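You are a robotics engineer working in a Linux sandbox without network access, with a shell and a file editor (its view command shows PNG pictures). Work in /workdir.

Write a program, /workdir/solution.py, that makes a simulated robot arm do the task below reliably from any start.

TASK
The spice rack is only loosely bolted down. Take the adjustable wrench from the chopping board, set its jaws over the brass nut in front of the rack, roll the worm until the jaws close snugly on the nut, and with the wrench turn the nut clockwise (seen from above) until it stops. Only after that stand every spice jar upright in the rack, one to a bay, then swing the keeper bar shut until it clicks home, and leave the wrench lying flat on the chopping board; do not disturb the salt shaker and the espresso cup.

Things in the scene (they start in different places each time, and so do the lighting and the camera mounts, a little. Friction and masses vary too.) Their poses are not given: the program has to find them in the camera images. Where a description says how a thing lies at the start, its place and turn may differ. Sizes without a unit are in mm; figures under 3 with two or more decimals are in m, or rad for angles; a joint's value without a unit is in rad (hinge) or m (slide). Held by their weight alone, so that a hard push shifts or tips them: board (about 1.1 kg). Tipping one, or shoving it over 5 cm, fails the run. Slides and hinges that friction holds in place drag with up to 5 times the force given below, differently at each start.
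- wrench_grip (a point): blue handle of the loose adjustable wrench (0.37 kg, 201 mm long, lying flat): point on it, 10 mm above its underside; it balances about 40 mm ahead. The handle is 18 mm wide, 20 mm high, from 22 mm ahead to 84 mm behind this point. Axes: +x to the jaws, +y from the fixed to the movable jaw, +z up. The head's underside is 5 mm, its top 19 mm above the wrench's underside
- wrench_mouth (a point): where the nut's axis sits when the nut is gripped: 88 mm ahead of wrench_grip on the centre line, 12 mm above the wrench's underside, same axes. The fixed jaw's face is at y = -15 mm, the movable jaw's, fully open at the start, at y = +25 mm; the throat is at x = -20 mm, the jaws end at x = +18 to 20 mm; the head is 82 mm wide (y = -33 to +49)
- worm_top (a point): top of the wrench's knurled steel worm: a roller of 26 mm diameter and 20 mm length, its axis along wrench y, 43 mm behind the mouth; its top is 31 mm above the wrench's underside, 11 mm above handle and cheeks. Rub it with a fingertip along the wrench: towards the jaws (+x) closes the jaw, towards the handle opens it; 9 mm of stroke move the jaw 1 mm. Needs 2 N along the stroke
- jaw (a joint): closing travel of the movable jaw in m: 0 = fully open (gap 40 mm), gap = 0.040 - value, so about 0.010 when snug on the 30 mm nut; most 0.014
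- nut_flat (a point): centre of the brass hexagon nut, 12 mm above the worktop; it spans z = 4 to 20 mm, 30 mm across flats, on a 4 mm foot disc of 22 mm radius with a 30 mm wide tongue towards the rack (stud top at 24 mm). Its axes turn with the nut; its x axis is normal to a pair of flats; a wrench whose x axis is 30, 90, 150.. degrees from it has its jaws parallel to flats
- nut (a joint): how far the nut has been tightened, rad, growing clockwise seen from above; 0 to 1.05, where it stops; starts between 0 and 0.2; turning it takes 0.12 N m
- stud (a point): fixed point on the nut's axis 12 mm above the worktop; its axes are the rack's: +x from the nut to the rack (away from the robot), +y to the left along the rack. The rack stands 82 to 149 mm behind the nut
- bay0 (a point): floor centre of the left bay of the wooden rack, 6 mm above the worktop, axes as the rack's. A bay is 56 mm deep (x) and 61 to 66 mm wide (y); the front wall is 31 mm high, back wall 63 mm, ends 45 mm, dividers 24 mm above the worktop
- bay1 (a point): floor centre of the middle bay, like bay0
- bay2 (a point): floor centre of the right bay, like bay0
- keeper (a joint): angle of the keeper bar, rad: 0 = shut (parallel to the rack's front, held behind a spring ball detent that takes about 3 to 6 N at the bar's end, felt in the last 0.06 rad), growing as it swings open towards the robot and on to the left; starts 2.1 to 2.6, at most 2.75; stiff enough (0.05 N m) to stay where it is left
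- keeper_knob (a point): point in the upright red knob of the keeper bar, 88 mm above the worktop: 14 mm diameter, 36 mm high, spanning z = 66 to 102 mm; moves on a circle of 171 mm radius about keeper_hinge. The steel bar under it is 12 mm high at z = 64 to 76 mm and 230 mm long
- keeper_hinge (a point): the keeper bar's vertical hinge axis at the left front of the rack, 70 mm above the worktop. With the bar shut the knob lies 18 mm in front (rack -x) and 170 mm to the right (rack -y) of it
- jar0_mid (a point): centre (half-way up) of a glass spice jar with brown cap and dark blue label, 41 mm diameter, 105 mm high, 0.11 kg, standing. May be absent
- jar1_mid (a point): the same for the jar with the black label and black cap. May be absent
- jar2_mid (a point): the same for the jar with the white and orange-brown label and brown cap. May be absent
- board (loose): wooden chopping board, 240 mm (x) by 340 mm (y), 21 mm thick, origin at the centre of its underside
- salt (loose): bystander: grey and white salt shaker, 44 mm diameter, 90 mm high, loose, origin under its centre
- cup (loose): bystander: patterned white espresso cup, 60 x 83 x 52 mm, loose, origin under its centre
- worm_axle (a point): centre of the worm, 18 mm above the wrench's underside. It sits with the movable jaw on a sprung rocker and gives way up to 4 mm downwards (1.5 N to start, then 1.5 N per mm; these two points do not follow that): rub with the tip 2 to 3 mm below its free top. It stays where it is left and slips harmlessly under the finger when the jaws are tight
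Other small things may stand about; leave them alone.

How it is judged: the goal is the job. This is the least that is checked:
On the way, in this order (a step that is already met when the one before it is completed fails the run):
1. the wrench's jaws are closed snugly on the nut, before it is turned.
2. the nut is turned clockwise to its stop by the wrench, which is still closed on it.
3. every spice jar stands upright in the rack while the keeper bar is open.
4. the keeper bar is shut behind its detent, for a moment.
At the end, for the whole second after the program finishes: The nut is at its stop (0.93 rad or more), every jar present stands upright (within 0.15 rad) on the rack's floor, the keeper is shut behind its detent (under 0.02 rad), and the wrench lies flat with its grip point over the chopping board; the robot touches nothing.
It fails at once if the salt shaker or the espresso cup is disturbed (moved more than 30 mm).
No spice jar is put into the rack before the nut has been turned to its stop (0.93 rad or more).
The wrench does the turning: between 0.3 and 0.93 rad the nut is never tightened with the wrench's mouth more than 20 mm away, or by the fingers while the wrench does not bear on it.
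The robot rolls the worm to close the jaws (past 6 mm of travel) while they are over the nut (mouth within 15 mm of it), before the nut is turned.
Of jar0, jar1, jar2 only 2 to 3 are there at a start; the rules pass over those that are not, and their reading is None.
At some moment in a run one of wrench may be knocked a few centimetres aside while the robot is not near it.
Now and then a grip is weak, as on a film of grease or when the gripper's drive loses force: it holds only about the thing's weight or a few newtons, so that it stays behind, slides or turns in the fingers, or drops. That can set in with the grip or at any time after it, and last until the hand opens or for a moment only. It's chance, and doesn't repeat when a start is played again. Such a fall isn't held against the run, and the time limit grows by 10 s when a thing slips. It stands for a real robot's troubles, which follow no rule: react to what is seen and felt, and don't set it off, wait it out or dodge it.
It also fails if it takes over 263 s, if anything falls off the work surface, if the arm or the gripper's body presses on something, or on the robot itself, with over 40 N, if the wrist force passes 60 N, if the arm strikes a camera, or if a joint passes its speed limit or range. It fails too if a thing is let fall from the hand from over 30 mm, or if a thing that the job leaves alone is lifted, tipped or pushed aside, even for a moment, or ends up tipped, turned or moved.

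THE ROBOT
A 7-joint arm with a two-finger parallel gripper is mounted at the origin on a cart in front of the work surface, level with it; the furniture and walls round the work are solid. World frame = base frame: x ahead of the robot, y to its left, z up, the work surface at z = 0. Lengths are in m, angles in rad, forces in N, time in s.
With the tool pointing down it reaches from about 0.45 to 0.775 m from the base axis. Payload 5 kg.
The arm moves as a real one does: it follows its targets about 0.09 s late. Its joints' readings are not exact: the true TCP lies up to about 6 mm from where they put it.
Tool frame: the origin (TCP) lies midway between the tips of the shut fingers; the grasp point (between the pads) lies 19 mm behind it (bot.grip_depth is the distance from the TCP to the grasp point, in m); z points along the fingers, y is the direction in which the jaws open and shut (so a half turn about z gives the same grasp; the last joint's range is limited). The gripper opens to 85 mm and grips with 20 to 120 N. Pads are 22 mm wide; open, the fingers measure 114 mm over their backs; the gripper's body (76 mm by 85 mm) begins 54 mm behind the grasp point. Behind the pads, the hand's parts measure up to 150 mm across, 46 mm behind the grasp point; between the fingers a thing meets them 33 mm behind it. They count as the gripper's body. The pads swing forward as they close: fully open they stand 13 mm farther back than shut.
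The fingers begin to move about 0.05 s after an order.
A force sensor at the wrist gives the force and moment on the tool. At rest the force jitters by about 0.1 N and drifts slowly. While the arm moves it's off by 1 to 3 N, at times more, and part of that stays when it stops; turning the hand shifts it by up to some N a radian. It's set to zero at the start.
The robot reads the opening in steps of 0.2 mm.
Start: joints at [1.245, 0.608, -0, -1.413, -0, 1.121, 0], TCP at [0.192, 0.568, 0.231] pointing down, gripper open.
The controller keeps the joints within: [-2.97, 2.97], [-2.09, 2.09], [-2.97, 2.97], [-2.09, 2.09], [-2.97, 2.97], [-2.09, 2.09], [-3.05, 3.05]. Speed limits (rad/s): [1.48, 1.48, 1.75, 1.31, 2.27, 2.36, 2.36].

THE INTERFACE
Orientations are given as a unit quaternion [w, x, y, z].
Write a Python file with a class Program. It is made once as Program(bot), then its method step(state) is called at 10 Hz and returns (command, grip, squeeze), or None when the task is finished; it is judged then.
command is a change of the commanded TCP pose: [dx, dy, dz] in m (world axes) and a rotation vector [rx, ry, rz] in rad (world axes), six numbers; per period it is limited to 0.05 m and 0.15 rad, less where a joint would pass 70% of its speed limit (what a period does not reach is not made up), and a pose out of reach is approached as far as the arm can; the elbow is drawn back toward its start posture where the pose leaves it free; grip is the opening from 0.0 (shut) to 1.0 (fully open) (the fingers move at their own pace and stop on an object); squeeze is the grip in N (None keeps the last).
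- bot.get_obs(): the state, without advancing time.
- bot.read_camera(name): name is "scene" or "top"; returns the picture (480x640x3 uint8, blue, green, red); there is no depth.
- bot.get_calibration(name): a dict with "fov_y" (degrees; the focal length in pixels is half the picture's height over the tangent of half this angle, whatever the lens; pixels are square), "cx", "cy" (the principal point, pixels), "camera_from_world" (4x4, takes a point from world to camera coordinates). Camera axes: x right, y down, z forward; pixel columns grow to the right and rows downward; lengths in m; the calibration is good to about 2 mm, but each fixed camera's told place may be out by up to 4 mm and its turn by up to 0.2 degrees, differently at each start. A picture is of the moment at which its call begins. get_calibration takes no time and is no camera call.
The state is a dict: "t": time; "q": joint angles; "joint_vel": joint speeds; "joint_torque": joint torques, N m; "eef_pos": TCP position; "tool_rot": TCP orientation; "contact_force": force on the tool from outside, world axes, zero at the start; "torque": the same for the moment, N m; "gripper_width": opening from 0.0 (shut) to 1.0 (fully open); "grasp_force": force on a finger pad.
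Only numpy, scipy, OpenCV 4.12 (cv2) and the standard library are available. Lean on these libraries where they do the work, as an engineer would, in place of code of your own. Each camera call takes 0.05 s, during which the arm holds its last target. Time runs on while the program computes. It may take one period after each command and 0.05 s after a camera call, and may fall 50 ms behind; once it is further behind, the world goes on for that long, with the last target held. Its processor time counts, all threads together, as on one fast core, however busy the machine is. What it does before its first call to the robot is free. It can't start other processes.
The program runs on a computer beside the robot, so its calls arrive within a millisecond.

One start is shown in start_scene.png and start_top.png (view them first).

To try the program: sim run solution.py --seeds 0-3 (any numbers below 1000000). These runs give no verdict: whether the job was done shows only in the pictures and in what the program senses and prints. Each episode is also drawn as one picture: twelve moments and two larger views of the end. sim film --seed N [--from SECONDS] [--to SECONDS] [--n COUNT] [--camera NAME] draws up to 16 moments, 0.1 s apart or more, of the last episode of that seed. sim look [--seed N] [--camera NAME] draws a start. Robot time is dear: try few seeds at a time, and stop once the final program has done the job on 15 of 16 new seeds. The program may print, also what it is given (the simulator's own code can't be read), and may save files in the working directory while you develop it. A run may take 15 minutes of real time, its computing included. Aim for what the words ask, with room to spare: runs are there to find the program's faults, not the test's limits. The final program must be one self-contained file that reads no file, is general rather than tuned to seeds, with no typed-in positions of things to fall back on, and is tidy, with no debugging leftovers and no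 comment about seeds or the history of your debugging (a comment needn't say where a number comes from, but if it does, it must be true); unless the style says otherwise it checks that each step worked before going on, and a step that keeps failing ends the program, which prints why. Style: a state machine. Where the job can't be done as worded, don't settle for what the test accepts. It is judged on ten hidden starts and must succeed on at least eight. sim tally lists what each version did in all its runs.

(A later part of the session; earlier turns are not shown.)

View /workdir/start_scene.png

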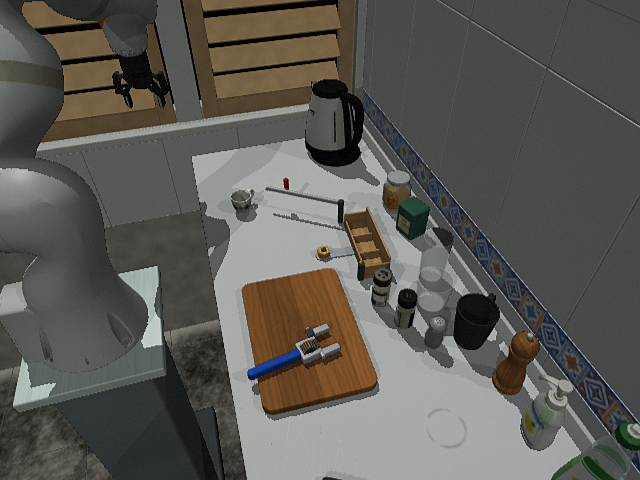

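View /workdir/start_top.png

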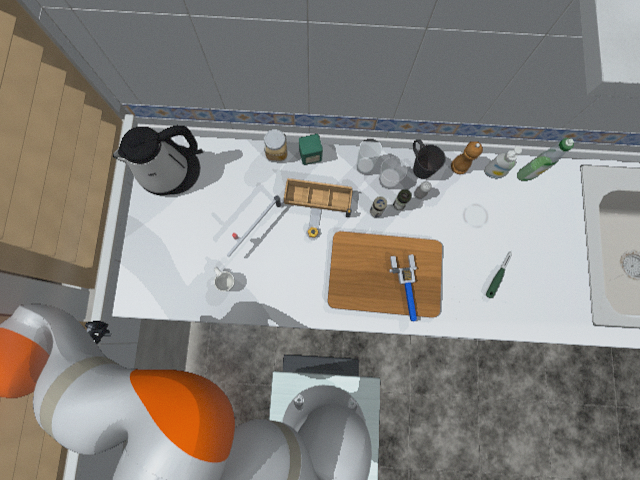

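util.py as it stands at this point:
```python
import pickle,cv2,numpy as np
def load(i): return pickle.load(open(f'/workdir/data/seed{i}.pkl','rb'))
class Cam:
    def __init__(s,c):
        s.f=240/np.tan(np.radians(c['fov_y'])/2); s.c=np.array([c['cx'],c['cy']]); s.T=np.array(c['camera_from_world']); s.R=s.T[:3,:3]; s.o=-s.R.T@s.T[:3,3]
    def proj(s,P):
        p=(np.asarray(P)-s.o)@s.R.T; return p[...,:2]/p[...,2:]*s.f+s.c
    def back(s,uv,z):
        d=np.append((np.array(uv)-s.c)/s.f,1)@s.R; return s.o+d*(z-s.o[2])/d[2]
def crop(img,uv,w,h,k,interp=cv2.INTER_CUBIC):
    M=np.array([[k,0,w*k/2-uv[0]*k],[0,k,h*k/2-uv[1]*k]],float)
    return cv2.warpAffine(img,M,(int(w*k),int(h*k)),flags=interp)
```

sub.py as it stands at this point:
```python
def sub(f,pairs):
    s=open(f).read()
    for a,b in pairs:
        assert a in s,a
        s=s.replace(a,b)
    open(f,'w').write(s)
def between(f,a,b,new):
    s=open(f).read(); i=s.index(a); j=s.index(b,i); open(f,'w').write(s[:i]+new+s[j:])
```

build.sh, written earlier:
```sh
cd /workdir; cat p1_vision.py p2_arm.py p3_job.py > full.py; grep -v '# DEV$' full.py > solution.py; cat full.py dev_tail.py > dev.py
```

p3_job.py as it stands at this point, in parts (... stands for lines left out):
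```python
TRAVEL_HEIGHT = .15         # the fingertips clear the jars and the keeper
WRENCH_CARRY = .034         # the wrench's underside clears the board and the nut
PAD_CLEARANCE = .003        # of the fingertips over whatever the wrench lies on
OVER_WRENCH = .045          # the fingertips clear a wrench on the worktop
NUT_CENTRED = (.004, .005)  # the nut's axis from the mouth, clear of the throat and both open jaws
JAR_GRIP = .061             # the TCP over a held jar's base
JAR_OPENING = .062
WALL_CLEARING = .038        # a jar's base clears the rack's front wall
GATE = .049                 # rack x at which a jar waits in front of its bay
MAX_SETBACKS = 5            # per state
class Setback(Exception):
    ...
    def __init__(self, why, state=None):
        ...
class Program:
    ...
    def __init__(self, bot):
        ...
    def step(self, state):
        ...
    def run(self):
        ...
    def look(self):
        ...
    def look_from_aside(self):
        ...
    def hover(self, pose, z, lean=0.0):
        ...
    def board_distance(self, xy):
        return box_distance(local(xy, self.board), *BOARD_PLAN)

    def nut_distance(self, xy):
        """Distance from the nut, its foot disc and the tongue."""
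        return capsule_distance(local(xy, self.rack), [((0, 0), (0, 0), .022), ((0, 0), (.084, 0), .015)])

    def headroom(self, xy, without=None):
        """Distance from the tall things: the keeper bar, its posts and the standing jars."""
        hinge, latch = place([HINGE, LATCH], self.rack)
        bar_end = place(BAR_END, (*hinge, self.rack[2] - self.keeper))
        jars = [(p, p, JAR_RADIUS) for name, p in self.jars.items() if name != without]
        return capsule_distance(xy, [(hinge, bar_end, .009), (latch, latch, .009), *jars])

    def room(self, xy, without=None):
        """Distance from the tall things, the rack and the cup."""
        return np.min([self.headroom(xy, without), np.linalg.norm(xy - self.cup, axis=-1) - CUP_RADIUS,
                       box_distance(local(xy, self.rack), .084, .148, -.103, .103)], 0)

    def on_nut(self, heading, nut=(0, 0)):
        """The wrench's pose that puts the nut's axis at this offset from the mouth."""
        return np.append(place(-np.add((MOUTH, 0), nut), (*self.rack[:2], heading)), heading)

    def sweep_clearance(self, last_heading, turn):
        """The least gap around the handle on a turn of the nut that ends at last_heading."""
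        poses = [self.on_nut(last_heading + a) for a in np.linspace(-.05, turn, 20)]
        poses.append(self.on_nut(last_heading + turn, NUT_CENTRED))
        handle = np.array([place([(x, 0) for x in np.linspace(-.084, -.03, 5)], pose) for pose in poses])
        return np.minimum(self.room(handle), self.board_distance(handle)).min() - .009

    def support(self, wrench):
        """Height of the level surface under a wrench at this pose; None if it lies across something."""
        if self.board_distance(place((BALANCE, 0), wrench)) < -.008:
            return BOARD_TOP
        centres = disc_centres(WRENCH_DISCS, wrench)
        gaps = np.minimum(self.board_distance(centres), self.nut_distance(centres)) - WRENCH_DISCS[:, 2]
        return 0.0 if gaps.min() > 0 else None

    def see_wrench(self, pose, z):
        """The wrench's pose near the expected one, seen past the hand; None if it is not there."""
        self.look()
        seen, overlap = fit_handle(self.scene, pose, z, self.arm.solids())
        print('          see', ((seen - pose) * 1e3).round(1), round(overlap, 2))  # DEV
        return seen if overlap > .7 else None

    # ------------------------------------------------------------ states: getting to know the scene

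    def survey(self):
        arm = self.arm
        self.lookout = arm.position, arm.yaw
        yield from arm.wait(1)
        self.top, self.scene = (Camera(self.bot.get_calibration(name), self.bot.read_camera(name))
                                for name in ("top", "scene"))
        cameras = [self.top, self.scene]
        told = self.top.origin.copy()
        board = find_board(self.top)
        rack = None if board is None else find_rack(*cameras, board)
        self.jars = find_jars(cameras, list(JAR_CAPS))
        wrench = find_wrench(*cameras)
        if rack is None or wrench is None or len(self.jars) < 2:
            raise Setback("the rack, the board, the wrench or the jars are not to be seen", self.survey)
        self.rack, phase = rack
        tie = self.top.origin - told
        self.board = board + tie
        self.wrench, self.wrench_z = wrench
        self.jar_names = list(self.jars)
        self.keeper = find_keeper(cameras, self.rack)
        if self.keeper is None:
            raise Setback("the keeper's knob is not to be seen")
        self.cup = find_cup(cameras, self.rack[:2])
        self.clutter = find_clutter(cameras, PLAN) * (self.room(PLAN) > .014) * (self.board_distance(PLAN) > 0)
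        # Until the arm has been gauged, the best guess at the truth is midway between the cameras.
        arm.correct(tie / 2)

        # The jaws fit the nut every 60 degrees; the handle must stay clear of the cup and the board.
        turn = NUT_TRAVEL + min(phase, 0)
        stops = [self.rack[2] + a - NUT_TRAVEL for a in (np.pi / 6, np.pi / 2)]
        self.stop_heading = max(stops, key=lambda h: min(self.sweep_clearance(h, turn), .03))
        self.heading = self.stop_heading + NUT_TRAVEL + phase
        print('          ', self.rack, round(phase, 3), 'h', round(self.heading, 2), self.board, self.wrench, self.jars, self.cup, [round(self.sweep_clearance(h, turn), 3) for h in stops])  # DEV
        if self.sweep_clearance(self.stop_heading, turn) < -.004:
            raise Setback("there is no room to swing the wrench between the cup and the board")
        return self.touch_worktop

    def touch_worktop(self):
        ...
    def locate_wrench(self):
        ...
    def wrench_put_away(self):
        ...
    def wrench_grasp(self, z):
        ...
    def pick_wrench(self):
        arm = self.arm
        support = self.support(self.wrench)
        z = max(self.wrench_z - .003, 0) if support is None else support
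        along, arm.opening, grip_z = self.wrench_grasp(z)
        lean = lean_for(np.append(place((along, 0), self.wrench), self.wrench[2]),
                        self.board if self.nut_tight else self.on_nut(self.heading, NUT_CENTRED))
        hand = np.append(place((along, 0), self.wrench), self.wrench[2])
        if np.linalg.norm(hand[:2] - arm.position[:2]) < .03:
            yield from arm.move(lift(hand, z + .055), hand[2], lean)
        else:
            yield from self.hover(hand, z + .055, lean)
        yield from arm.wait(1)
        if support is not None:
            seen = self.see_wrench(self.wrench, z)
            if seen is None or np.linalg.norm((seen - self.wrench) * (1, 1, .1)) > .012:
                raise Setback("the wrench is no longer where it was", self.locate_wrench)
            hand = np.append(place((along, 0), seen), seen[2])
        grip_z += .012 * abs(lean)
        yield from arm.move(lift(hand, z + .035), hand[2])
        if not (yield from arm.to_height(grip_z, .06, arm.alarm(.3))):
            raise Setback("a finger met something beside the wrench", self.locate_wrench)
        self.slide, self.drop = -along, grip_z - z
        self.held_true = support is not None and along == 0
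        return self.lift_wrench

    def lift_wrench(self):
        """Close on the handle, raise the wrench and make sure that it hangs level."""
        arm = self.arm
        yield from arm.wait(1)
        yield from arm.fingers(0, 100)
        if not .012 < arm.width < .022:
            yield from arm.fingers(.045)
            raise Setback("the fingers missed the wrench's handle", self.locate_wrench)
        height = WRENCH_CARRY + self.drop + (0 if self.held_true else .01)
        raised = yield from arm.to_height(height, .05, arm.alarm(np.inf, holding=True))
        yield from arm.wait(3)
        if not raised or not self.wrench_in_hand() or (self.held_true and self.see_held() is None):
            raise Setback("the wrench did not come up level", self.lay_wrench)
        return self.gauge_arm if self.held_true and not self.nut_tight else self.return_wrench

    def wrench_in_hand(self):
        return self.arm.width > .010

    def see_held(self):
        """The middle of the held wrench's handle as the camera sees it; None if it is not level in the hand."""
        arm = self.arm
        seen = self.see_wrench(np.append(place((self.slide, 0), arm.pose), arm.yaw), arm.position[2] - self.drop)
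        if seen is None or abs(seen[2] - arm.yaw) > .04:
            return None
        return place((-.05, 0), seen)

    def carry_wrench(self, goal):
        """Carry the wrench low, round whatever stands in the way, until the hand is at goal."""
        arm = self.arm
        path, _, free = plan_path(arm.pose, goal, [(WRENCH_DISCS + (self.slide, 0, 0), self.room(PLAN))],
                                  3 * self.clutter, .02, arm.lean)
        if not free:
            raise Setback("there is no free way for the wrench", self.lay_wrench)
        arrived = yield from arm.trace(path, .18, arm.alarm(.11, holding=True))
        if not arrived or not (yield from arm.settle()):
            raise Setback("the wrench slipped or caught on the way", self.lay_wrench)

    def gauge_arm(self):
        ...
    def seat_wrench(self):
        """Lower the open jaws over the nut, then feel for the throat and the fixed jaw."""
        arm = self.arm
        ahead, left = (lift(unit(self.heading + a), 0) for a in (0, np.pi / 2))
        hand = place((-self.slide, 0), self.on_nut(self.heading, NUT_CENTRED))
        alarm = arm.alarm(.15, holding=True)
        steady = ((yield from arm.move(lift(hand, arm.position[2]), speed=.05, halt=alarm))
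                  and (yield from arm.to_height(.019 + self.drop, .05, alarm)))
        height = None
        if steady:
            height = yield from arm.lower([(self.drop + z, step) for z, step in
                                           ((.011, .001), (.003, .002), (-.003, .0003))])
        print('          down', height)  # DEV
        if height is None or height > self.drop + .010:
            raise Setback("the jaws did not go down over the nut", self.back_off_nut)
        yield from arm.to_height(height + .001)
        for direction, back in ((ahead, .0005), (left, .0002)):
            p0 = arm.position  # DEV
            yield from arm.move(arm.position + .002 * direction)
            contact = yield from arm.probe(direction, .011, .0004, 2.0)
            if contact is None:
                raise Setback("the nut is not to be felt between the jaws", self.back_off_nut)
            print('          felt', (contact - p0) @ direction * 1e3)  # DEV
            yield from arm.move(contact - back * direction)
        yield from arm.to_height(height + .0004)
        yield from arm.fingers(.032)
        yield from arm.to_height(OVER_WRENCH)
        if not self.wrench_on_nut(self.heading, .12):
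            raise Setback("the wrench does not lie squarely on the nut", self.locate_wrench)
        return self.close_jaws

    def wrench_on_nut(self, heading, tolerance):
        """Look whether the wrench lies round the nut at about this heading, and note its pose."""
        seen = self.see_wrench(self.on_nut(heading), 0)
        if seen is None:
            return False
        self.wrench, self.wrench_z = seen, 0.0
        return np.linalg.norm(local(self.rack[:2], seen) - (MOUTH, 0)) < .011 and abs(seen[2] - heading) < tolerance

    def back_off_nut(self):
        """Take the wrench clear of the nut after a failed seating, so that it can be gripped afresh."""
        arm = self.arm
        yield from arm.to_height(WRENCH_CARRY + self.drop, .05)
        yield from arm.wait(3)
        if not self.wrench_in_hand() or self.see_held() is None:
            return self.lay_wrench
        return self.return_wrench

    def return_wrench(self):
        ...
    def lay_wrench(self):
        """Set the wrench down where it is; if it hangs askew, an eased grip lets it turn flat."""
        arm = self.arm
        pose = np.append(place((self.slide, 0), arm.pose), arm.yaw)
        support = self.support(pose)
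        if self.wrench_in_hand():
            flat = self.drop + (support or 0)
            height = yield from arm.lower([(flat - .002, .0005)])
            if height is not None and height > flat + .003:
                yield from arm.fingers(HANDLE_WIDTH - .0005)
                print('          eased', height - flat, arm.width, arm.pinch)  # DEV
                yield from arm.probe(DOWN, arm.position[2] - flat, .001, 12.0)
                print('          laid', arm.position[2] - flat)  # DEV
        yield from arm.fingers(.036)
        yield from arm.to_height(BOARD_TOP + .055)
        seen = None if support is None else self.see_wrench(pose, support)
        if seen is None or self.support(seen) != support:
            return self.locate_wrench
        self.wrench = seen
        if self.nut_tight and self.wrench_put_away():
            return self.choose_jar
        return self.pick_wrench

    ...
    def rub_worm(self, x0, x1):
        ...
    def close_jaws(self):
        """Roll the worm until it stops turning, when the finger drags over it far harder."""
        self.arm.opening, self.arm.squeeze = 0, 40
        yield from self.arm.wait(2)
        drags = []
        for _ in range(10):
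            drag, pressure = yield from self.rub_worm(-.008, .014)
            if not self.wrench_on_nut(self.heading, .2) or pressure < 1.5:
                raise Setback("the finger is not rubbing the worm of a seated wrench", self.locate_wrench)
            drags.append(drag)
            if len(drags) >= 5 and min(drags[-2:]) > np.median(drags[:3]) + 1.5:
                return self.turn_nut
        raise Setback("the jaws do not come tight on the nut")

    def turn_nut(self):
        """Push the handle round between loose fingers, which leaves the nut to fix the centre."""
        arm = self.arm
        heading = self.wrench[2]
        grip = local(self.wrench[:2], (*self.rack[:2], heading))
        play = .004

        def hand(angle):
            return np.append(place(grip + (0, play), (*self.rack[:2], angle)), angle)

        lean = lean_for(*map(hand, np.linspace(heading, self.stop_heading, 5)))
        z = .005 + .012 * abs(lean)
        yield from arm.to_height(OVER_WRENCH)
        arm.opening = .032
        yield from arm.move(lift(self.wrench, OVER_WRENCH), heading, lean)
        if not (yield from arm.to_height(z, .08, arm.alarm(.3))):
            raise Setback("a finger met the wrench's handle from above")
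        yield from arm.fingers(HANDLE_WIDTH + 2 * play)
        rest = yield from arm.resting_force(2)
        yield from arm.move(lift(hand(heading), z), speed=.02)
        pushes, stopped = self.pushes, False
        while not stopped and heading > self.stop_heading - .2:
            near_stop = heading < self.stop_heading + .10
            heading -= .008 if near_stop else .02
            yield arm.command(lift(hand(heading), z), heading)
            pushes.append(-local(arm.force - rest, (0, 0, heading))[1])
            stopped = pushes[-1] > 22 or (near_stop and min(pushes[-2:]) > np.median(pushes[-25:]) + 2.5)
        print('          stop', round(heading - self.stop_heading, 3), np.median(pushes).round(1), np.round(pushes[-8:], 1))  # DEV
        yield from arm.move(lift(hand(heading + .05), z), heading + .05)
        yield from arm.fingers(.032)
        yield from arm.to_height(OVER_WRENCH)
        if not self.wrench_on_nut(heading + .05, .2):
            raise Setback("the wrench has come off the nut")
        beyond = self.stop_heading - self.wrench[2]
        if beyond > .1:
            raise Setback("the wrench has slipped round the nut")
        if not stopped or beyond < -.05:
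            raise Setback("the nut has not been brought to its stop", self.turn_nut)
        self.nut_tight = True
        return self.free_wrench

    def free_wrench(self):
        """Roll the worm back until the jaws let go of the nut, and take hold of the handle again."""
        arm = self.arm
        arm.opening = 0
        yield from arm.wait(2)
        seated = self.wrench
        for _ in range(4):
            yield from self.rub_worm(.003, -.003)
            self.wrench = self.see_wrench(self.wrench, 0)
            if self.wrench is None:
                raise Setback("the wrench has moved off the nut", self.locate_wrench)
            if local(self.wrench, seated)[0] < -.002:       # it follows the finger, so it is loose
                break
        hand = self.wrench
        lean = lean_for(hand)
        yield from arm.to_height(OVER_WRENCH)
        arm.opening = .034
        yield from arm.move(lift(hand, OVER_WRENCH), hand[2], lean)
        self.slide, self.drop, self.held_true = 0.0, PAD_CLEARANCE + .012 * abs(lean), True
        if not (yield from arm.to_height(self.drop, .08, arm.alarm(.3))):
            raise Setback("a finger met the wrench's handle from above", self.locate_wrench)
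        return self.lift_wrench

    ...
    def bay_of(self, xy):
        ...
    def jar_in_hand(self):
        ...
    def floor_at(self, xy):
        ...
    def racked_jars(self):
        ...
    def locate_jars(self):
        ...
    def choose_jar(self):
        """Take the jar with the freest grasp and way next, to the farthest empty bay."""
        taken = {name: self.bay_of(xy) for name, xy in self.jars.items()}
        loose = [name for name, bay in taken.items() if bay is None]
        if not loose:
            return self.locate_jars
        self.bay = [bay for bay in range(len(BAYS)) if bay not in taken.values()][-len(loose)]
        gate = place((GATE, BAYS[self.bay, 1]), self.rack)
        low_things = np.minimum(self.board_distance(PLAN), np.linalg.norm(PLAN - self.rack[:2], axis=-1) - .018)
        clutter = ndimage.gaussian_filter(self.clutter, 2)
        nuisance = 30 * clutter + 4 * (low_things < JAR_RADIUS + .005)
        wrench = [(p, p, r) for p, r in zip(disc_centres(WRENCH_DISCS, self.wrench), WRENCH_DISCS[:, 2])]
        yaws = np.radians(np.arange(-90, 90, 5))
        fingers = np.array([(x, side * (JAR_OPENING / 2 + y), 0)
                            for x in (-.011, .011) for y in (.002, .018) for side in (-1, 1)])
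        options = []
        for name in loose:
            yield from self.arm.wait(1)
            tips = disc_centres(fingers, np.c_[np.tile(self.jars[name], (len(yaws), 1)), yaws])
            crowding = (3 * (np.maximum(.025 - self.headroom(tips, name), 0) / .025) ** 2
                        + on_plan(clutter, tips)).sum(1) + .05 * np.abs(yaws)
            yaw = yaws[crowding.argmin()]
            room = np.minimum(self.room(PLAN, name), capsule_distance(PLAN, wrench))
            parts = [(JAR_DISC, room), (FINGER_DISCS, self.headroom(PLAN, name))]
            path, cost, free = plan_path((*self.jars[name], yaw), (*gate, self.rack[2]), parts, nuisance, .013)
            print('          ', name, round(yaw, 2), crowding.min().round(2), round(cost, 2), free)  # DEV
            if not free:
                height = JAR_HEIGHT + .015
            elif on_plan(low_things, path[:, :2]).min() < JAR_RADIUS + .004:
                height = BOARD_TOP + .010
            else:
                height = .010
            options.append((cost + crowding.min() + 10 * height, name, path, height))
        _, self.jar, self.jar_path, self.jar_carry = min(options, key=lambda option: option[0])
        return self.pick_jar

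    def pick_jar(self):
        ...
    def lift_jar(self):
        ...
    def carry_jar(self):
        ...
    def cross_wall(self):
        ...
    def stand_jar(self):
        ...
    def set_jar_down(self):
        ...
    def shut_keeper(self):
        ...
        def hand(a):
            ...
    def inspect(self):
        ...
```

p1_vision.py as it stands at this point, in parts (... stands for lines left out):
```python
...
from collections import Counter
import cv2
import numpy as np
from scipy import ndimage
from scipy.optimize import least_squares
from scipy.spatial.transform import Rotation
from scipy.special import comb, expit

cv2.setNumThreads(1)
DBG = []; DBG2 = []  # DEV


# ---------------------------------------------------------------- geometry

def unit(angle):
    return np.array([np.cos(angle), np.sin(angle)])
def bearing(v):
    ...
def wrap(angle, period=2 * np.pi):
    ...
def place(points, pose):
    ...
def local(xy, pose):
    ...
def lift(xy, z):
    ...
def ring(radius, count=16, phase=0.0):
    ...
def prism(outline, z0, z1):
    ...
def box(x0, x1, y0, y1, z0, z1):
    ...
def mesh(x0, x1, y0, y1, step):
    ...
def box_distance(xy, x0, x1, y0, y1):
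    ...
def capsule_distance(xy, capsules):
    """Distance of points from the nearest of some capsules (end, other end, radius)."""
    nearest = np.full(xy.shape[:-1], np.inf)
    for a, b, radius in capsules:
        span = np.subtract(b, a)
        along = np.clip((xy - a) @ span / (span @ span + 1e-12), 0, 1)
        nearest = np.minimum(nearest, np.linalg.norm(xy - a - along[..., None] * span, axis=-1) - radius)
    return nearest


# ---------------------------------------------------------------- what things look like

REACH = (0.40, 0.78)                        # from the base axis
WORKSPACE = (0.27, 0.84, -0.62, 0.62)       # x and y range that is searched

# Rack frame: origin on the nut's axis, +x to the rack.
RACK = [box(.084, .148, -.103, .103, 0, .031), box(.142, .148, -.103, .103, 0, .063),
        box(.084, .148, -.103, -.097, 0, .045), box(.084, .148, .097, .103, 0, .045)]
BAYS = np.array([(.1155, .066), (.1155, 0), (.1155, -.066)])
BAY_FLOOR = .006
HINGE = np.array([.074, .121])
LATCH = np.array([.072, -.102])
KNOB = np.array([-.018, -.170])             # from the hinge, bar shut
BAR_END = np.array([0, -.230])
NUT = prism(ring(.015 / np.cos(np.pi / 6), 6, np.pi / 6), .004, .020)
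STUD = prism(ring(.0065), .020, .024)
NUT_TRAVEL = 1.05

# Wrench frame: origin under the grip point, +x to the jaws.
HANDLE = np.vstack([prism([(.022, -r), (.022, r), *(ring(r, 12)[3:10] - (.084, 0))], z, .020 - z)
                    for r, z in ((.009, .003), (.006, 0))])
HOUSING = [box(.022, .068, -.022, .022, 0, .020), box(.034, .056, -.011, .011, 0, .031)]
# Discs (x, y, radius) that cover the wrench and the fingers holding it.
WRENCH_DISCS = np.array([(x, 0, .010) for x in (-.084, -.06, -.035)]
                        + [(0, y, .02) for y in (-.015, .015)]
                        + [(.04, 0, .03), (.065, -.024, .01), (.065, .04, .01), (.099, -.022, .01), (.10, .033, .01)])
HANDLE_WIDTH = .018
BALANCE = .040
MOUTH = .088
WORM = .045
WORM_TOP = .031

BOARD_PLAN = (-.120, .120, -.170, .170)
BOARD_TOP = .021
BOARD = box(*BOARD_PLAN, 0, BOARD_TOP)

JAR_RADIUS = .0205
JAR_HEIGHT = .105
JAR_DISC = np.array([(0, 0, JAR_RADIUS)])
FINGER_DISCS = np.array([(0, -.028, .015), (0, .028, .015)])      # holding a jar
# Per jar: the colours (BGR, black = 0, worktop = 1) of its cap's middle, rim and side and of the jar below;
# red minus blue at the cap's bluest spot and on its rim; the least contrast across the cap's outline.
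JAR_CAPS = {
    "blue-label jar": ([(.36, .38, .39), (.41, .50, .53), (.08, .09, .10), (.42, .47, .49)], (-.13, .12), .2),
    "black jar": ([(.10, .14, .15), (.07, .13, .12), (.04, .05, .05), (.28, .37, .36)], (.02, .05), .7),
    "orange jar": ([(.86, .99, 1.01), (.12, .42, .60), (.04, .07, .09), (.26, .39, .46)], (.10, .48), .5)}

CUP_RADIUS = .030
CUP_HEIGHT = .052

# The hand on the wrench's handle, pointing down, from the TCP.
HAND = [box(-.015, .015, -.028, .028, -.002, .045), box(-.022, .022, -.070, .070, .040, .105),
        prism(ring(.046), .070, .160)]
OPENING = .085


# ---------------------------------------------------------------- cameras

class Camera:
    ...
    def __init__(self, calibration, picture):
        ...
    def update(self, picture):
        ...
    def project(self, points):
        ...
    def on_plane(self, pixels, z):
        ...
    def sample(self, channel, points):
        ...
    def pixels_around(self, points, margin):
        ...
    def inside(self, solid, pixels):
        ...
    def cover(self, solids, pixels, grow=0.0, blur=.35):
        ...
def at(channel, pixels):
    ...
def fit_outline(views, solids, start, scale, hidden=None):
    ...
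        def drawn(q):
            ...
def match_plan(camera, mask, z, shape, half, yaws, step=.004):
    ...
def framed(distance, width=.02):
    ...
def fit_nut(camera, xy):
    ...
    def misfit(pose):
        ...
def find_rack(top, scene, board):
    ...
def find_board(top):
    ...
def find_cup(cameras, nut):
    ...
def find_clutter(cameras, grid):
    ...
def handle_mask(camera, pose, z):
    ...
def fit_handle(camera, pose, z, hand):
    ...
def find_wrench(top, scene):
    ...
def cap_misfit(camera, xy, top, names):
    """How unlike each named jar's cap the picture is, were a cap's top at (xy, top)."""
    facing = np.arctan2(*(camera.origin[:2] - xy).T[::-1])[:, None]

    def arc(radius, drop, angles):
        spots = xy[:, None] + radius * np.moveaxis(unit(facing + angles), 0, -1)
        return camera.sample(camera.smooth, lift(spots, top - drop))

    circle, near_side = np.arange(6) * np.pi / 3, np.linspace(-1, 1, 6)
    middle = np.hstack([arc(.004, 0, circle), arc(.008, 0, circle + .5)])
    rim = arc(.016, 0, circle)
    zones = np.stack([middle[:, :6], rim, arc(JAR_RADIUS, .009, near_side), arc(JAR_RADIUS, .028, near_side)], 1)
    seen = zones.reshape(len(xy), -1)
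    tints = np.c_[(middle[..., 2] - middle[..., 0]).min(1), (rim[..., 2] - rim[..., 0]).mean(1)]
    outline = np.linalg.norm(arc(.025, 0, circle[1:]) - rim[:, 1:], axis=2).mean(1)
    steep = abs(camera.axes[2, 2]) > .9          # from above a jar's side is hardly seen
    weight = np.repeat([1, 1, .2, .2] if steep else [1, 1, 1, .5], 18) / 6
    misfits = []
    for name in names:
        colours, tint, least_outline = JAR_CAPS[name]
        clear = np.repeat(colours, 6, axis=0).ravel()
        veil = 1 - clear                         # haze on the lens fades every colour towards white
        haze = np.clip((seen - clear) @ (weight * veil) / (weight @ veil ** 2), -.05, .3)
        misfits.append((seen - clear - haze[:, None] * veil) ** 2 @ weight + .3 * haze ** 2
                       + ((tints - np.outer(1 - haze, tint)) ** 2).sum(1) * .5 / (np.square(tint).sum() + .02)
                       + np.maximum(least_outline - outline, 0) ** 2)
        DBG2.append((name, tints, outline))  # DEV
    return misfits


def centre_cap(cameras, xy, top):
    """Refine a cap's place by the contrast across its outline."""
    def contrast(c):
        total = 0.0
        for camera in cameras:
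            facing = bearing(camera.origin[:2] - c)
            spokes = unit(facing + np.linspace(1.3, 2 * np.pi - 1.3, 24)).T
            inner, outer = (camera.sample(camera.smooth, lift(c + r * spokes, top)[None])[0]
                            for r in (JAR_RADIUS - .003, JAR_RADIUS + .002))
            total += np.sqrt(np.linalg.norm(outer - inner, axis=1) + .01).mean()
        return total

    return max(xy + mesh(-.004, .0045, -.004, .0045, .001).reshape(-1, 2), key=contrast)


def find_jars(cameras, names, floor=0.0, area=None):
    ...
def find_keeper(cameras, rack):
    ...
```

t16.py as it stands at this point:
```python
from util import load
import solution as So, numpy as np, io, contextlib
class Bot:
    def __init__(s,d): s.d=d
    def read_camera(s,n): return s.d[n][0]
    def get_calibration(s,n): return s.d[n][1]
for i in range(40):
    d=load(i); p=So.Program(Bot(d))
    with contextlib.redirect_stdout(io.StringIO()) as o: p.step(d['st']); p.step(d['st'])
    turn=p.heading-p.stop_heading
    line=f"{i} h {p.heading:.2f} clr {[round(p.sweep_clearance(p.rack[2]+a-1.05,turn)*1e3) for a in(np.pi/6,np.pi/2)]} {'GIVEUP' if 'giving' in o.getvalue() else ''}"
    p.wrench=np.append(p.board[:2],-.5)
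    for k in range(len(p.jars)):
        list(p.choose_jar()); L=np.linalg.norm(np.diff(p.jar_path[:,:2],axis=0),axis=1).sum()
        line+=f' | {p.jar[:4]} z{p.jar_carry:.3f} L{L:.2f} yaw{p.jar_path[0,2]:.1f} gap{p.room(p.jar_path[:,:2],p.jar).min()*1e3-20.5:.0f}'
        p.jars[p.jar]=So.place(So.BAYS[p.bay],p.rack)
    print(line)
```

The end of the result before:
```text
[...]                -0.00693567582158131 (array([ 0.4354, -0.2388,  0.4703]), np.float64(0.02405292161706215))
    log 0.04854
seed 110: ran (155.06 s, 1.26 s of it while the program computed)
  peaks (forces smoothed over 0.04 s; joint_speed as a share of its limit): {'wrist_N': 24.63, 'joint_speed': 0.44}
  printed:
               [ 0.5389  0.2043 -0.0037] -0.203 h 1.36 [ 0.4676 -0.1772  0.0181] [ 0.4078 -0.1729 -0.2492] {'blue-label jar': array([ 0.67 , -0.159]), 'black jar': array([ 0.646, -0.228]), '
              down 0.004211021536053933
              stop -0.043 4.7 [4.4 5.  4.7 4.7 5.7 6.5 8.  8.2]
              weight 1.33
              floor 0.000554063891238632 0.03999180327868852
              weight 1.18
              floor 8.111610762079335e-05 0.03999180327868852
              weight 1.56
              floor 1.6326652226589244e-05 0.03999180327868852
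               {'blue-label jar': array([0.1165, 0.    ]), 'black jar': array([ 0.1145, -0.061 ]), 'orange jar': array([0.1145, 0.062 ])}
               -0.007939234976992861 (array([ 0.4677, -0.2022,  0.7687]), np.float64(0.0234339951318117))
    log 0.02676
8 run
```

```bash
cd /workdir; sed -n '/^seed 103/,/log/p' r2.txt | cut -c1-400; sed -n '/^seed 106/,/log/p' r2.txt | tail -32| cut -c1-170; python3 - <<'E'
import pickle
from util import crop
from p1_vision import *
import p1_vision as V
log,pics=pickle.load(open('logs/0.02761.pkl','rb')); T=Camera(pics[0][3],pics[0][2]); S=Camera(pics[1][3],pics[1][2]); rack,ph=find_rack(T,S,find_board(T))
T.update(pics[-2][2]); S.update(pics[-1][2]); bays = place(BAYS[:, None, None] + mesh(-.012, .013, -.016, .017, .002), rack)
find_jars([T,S],list(JAR_CAPS),.006,bays); print([(n,local(p,rack),c) for n,p,c in V.DBG])
a=np.hstack([crop(p[2],c.project(lift(place(BAYS[1],rack),.08)),110,110,5) for p,c in((pics[-2],T),(pics[-1],S))])
log,pics=pickle.load(open('logs/0.04399.pkl','rb')); b=crop(pics[0][2],[320,240],275,138,4)
cv2.imwrite('a.png',np.vstack([a,b]))
E
```

View /workdir/a.png

```text
seed 103: ran (2.26 s, 0.76 s of it while the program computed)
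  peaks (forces smoothed over 0.04 s; joint_speed as a share of its limit): {'wrist_N': 0.02, 'joint_speed': 0.0}
  printed:
       0.0 s  survey
               [0.5725 0.0684 0.0733] -0.005 h 0.59 [ 0.483  -0.196   0.0098] [ 0.5516 -0.2223  1.751 ] {'blue-label jar': array([ 0.666, -0.243]), 'orange jar': array([ 0.669, -0.129])} [0.3905 0.3364] [np.float64(-0.016), np.float64(-0.08)]
              giving up: there is no room to swing the wrench between the cup and the board
    log 0.04399
seed 103 drawn, picture: /workdir/pics/film_62_103.png
seed 104 drawn, picture: /workdir/pics/film_62_104.png
seed 105 drawn, picture: /workdir/pics/film_62_105.png
seed 106 drawn, picture: /workdir/pics/film_62_106.png
seed 107 drawn, picture: /workdir/pics/film_62_107.png
seed 108 drawn, picture: /workdir/pics/film_62_108.png
seed 109 drawn, picture: /workdir/pics/film_62_109.png
seed 110 drawn, picture: /workdir/pics/film_62_110.png
8 run
      97.3 s  locate_jars
               {'black jar': array([0.1155, 0.066 ]), 'blue-label jar': array([ 0.1054, -0.2927]), 'orange jar': array([ 0.0412, -0.3448])}
     102.3 s  choose_jar
               blue-label jar 0.0 1.02 4.16 True
               orange jar 0.96 0.06 4.35 True
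     102.8 s  pick_jar
     108.8 s  lift_jar
              weight 1.49
     111.0 s  carry_jar
     116.6 s  cross_wall
     121.7 s  stand_jar
              floor 0.0003837501515449593 0.03999180327868852
     126.4 s  choose_jar
               blue-label jar 0.0 1.02 2.37 True
     126.5 s  pick_jar
     130.9 s  lift_jar
              weight 1.25
     133.1 s  carry_jar
     136.8 s  cross_wall
     141.9 s  stand_jar
              floor -1.7746085057834815e-06 0.04019584309133489
     146.7 s  choose_jar
     146.7 s  locate_jars
               {'blue-label jar': array([ 0.1155, -0.067 ]), 'black jar': array([0.1155, 0.066 ])}
              giving up: the orange jar is not standing anywhere
    log 0.02761
seed 106 drawn, picture: /workdir/pics/film_62_106.png
seed 107 drawn, picture: /workdir/pics/film_62_107.png
seed 108 drawn, picture: /workdir/pics/film_62_108.png
seed 109 drawn, picture: /workdir/pics/film_62_109.png
seed 110 drawn, picture: /workdir/pics/film_62_110.png
8 run
[('blue-label jar', array([ 0.1175, -0.064 ]), np.float64(0.1767941401131865)), ('black jar', array([0.11551611, 0.06500013]), np.float64(0.0341596969113005)), ('orange jar', array([0.11850013, 0.00398389]), np.float64(0.35054903994481157))]
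```

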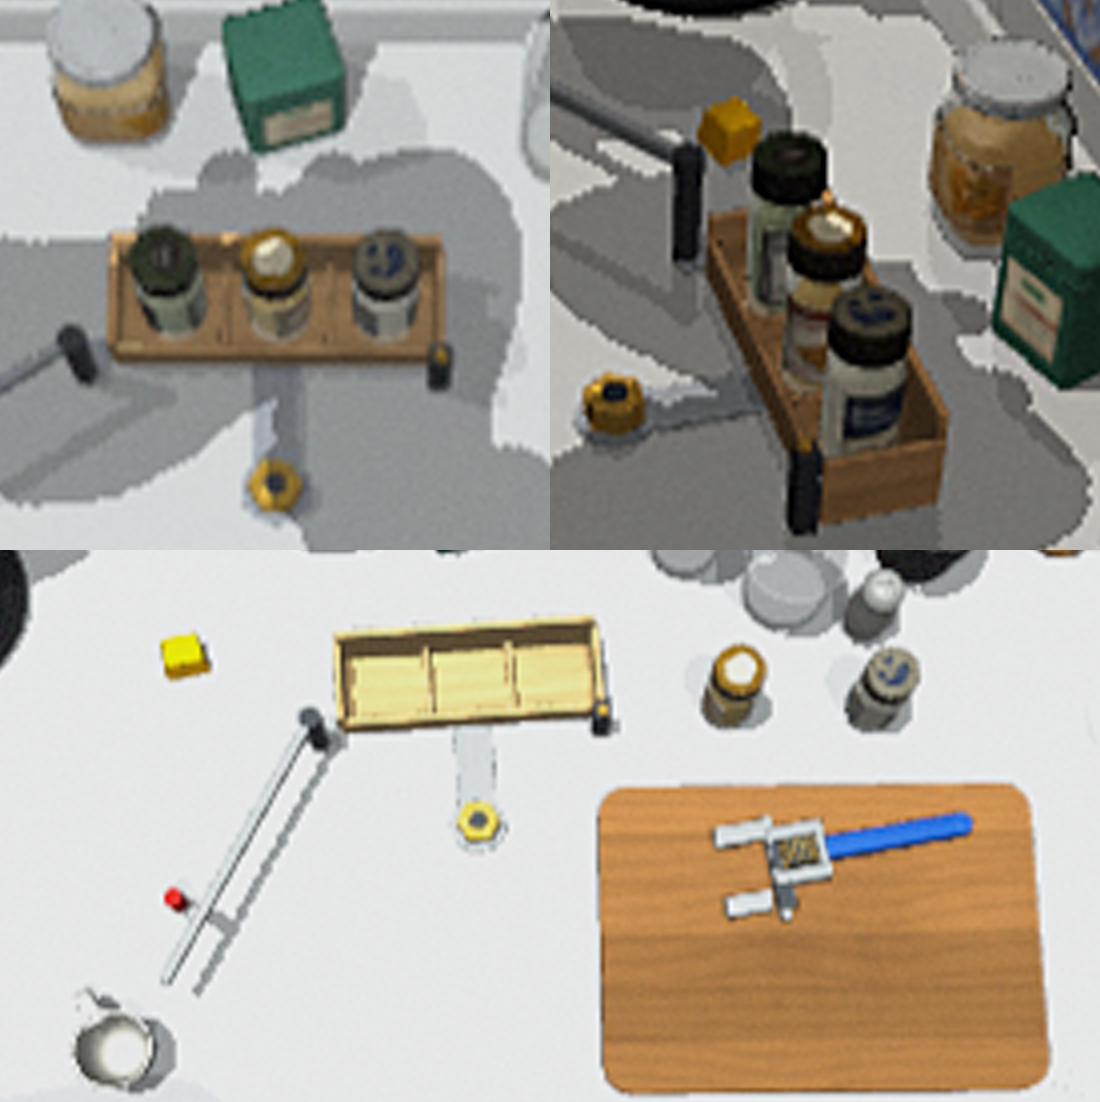

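```bash
cd /workdir; grep -B3 'come up level' r2.txt | cut -c1-100; python3 - <<'E'
from sub import *
between('p1_vision.py','    misfits = []\n','def centre_cap','''
    def misfit(name, light):
        colours, tint, least_outline = JAR_CAPS[name]
        clear = np.repeat(np.multiply(colours, [[light], [light], [1], [1]]), 6, axis=0).ravel()
        veil = 1 - clear                         # haze on the lens fades every colour towards white
        haze = np.clip((seen - clear) @ (weight * veil) / (weight @ veil ** 2), -.05, .3)
        return ((seen - clear - haze[:, None] * veil) ** 2 @ weight + .3 * haze ** 2 + .05 * (1 - light)
                + ((tints / light - np.outer(1 - haze, tint)) ** 2).sum(1) * .5 / (np.square(tint).sum() + .02)
                + np.maximum(least_outline - outline / light, 0) ** 2)

    return [np.min([misfit(name, light) for light in (1, .75, .55)], 0) for name in names]


''')
sub('p1_vision.py',[("were a cap's top at (xy, top).","in light or shade, were a cap's top at (xy, top)."),
("DBG = []; DBG2 = []","DBG = []"),
("        prism(ring(.046), .070, .160)]","        prism(ring(.046), .070, .170), prism(ring(.070), .170, .350)]"),
("BAR_END = np.array([0, -.230])\n","BAR_END = np.array([0, -.230])\nBAR = box(-.006, .006, -.230, 0, .064, .076)\n"),
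("BALANCE = .040\n","TALL_DISCS = np.array([(0, -.03, .022), (0, .03, .022), (.045, 0, .018)])     # hand and worm, at the bar's height\nBALANCE = .040\n")])
between('p3_job.py','    def headroom(','    def on_nut(','''    def bar_pose(self):
        return np.append(place(HINGE, self.rack), self.rack[2] - self.keeper)

    def bar_distance(self, xy):
        bar = self.bar_pose()
        return capsule_distance(xy, [(bar[:2], place(BAR_END, bar), .006)])

    def headroom(self, xy, without=None):
        """Distance from the tall things: the keeper's posts and the standing jars."""
        posts = [(p, p, .009) for p in place([HINGE, LATCH], self.rack)]
        jars = [(p, p, JAR_RADIUS) for name, p in self.jars.items() if name != without]
        return capsule_distance(xy, posts + jars)

    def room(self, xy, without=None):
        """Distance from the tall things, the rack and the cup."""
        return np.min([self.headroom(xy, without), np.linalg.norm(xy - self.cup, axis=-1) - CUP_RADIUS,
                       box_distance(local(xy, self.rack), .084, .148, -.103, .103)], 0)

''')
between('p3_job.py','    def see_wrench(','    # ------------------------------------------------------------ states: getting','''    def tail_hidden(self, pose, z, raised=0.0):
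        """Whether the hand, if raised so much, hides the end of the wrench's handle from the scene camera."""
        tail = self.scene.project(place([(-.093, 0, z + .01), (-.065, 0, z + .01)], pose))
        return self.scene.cover([s + (0, 0, raised) for s in self.arm.solids()], tail, grow=2).max() > .5

    def see_wrench(self, pose, z):
        """The wrench's pose near the expected one, seen past the hand; None if it is not there."""
        self.look()
        seen, overlap = fit_handle(self.scene, pose, z, [*self.arm.solids(), place(BAR, self.bar_pose())])
        print('          see', ((seen - pose) * 1e3).round(1), round(overlap, 2))  # DEV
        return seen if overlap > .7 else None

    def view_wrench(self, pose, z):
        """See the lying wrench, first raising the empty hand if it is in the way."""
        raised = next((h for h in np.arange(0, .2, .02) if not self.tail_hidden(pose, z, h)), .2)
        yield from self.arm.to_height(self.arm.position[2] + raised)
        yield from self.arm.wait(1)
        return self.see_wrench(pose, z)

''')
sub('p3_job.py',[
('''        return np.minimum(self.room(handle), self.board_distance(handle)).min() - .009
''','''        hand = self.bar_distance(disc_centres(TALL_DISCS, np.array(poses))) - TALL_DISCS[:, 2]
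        return min(np.minimum(self.room(handle), self.board_distance(handle)).min() - HANDLE_WIDTH / 2, hand.min())
'''),
("The least gap around the handle on","The least gap around handle and hand on"),
("for a in (np.pi / 6, np.pi / 2)]","for a in np.radians((30, 90, -30))]"),
("key=lambda h: min(self.sweep_clearance(h, turn), .03))","key=lambda h: min(self.sweep_clearance(h, turn), .015))"),
('''        yield from arm.wait(1)
        if support is not None:
            seen = self.see_wrench(self.wrench, z)''','''        if support is not None:
            seen = yield from self.view_wrench(self.wrench, z)'''),
('''        self.held_true = support is not None and along == 0
''','''        self.held_true, self.tilted = support is not None and along == 0, support is None and z > .003
'''),
("(0 if self.held_true else .01)","(.01 if self.tilted else 0)"),
("self.slide, self.drop, self.held_true = 0.0, PAD_CLEARANCE + .012 * abs(lean), True","self.slide, self.drop = 0.0, PAD_CLEARANCE + .012 * abs(lean)\n        self.held_true, self.tilted = True, False"),
("(self.held_true and self.see_held() is None):","(self.held_true and self.seen_askew()):"),
("        if not self.wrench_in_hand() or self.see_held() is None:","        if not self.wrench_in_hand() or self.seen_askew():"),
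('''        seen = self.see_wrench(np.append(place((self.slide, 0), arm.pose), arm.yaw), arm.position[2] - self.drop)
''','''        seen = self.see_wrench(self.held_pose(), arm.position[2] - self.drop)
'''),
("pose = np.append(place((self.slide, 0), arm.pose), arm.yaw)","pose = self.held_pose()"),
('''    def see_held(self):''','''    def held_pose(self):
        return np.append(place((self.slide, 0), self.arm.pose), self.arm.yaw)

    def seen_askew(self):
        return not self.tail_hidden(self.held_pose(), self.arm.position[2] - self.drop) and self.see_held() is None

    def see_held(self):'''),
('''        path, _, free = plan_path(arm.pose, goal, [(WRENCH_DISCS + (self.slide, 0, 0), self.room(PLAN))],
                                  3 * self.clutter, .02, arm.lean)
''','''        parts = [(WRENCH_DISCS + (self.slide, 0, 0), self.room(PLAN)), (TALL_DISCS, self.bar_distance(PLAN))]
        path, _, free = plan_path(arm.pose, goal, parts, 3 * self.clutter, .02, arm.lean)
'''),
("if not self.wrench_on_nut(self.heading, .12):","if not (yield from self.check_on_nut(self.heading, .12)):"),
("def wrench_on_nut(","def check_on_nut("),
("seen = self.see_wrench(self.on_nut(heading), 0)","seen = yield from self.view_wrench(self.on_nut(heading), 0)"),
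("seen = None if support is None else self.see_wrench(pose, support)","seen = None if support is None else (yield from self.view_wrench(pose, support))"),
("if not self.wrench_on_nut(self.heading, .2) or pressure < 1.5:","if pressure < 1.5 or not (yield from self.check_on_nut(self.heading, .2)):"),
("if not self.wrench_on_nut(heading + .05, .2):","if not (yield from self.check_on_nut(heading + .05, .2)):"),
('''            self.wrench = self.see_wrench(self.wrench, 0)
            if self.wrench is None:
                raise Setback("the wrench has moved off the nut", self.locate_wrench)
''','''            seen = yield from self.view_wrench(self.wrench, 0)
            if seen is None:
                raise Setback("the wrench has moved off the nut", self.locate_wrench)
            self.wrench = seen
'''),
("room = np.minimum(self.room(PLAN, name), capsule_distance(PLAN, wrench))","room = np.min([self.room(PLAN, name), self.bar_distance(PLAN), capsule_distance(PLAN, wrench)], 0)"),
])
E
sh build.sh; cat > t17.py <<'E'
from util import load
from p1_vision import *
import p1_vision as V,glob,pickle,time
names=list(JAR_CAPS)
N=[2,2,2,2,3,2,2,2,2,3,3,2,3,3,2,2,2,2,2,2,2,3,3,3,3,3,3,2,2,2,2,2,2,2,2,3,2,3,3,3]
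tr={n:[] for n in names}; fa={n:[] for n in names}; eb={n:[] for n in names}; ib={n:[] for n in names}
for s in range(40):
    d=load(s); T=Camera(d['top'][1],d['top'][0]); S=Camera(d['scene'][1],d['scene'][0]); rack,ph=find_rack(T,S,find_board(T))
    V.DBG.clear(); t=time.time(); find_jars([T,S],names); t=time.time()-t; D=sorted(V.DBG,key=lambda x:x[2])
    for n,p,c in D[N[s]:]: fa[n].append((round(c,3),s,p.round(2).tolist()))
    for n,p,c in D[:N[s]]: tr[n].append(c)
    V.DBG.clear(); find_jars([T,S],names,.006,place(BAYS[:, None, None] + mesh(-.012, .013, -.016, .017, .002), rack))
    for n,p,c in V.DBG: eb[n].append(c)
for f in glob.glob('logs/*.pkl'):
    log,pics=pickle.load(open(f,'rb'))
    if len(pics)<15 or pics[-2][1]!='top': continue
    T=Camera(pics[0][3],pics[0][2]); S=Camera(pics[1][3],pics[1][2]); rack,ph=find_rack(T,S,find_board(T)); J=find_jars([T,S],names)
    T.update(pics[-2][2]); S.update(pics[-1][2]); V.DBG.clear(); find_jars([T,S],names,.006,place(BAYS[:, None, None] + mesh(-.012, .013, -.016, .017, .002), rack))
    for n,p,c in V.DBG: (ib if n in J else eb)[n].append(c)
print(t)
for n in names: print(n,'true',np.sort(tr[n])[-4:].round(3),'false',sorted(fa[n])[:3],'in bay',np.sort(ib[n])[-4:].round(3),'empty',np.sort(eb[n])[:3].round(3))
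E
OMP_NUM_THREADS=1 python3 t17.py; sed -i 's/for a in(np.pi\/6,np.pi\/2)/for a in np.radians((30,90,-30))/; s/    p.wrench=np.append/    print(line); continue\n    p.wrench=np.append/' t16.py; OMP_NUM_THREADS=1 python3 t16.py | paste - - - -
```

```text
       7.7 s  pick_wrench
              see [0.5 1.3 1.3] 0.91
      13.4 s  lift_wrench
              setback: the wrench did not come up level
--
              see [ 2.3 -4.5 -0.1] 0.92
      13.5 s  lift_wrench
              see [ -2.7   3.3 -68.5] 0.82
              setback: the wrench did not come up level
--
              see [-4.6  2.5  4.9] 0.89
      54.1 s  lift_wrench
              see [ -2.4  -2.6 -51.9] 0.89
              setback: the wrench did not come up level
0.2805452346801758
blue-label jar true [0.075 0.109 0.127 0.141] false [(np.float64(0.229), 7, [0.75, -0.16]), (np.float64(0.282), 28, [0.72, -0.24]), (np.float64(0.304), 16, [0.76, -0.16])] in bay [0.06  0.078 0.078 0.086] empty [0.324 0.739 0.794]
black jar true [0.045 0.048 0.061 0.07 ] false [(np.float64(0.226), 14, [0.34, 0.31]), (np.float64(0.371), 36, [0.69, -0.12]), (np.float64(0.387), 30, [0.74, -0.09])] in bay [0.026 0.031 0.034 0.056] empty [0.373 0.86  1.235]
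orange jar true [0.074 0.085 0.087 0.119] false [(np.float64(0.322), 1, [0.45, -0.37]), (np.float64(0.354), 8, [0.64, -0.11]), (np.float64(0.357), 34, [0.46, -0.26])] in bay [0.071 0.084 0.084 0.106] empty [0.283 0.342 0.353]
0 h 0.23 clr [35, 75, 25] 	1 h 0.57 clr [78, 9, 23] 	2 h 0.32 clr [82, 61, 23] 	3 h 0.36 clr [83, -1, 22] 
4 h 0.24 clr [71, 13, 24] 	5 h 0.29 clr [64, 57, 25] 	6 h 0.32 clr [39, 73, 13] 	7 h 0.27 clr [84, -39, 25] 
8 h 0.48 clr [46, -40, 25] 	9 h 0.44 clr [44, 30, 25] 	10 h 0.31 clr [42, 68, 24] 	11 h 0.30 clr [11, -28, 6] 
12 h 1.36 clr [-30, 68, -10] 	13 h 0.34 clr [108, 40, 25] 	14 h 0.42 clr [50, -51, 23] 	15 h 1.34 clr [-27, 49, 16] 
16 h 0.40 clr [29, 63, 25] 	17 h 0.44 clr [55, -23, 24] 	18 h 1.37 clr [-22, 65, -34] 	19 h 0.26 clr [32, -78, 24] 
20 h 0.46 clr [70, -29, 25] 	21 h 1.34 clr [-26, 69, 0] 	22 h 0.46 clr [60, -30, 25] 	23 h 0.36 clr [83, 62, 25] 
24 h 1.55 clr [12, 35, 10] 	25 h 0.47 clr [19, 41, 5] 	26 h 0.53 clr [40, -32, 25] 	27 h 0.32 clr [70, -2, 25] 
28 h 0.35 clr [37, -58, 25] 	29 h 0.33 clr [23, 1, 21] 	30 h -0.70 clr [10, -65, 24] 	31 h 0.40 clr [66, 40, 25] 
32 h 1.48 clr [6, 12, 4] 	33 h 1.45 clr [-29, 60, -34] 	34 h 0.38 clr [82, -27, 24] 	35 h 0.43 clr [71, 74, 24] 
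36 h 1.47 clr [-29, 4, -33] 	37 h 1.61 clr [-27, 51, -31] 	38 h 0.48 clr [68, -22, 24] 	39 h 1.43 clr [1, 3, -26]
```

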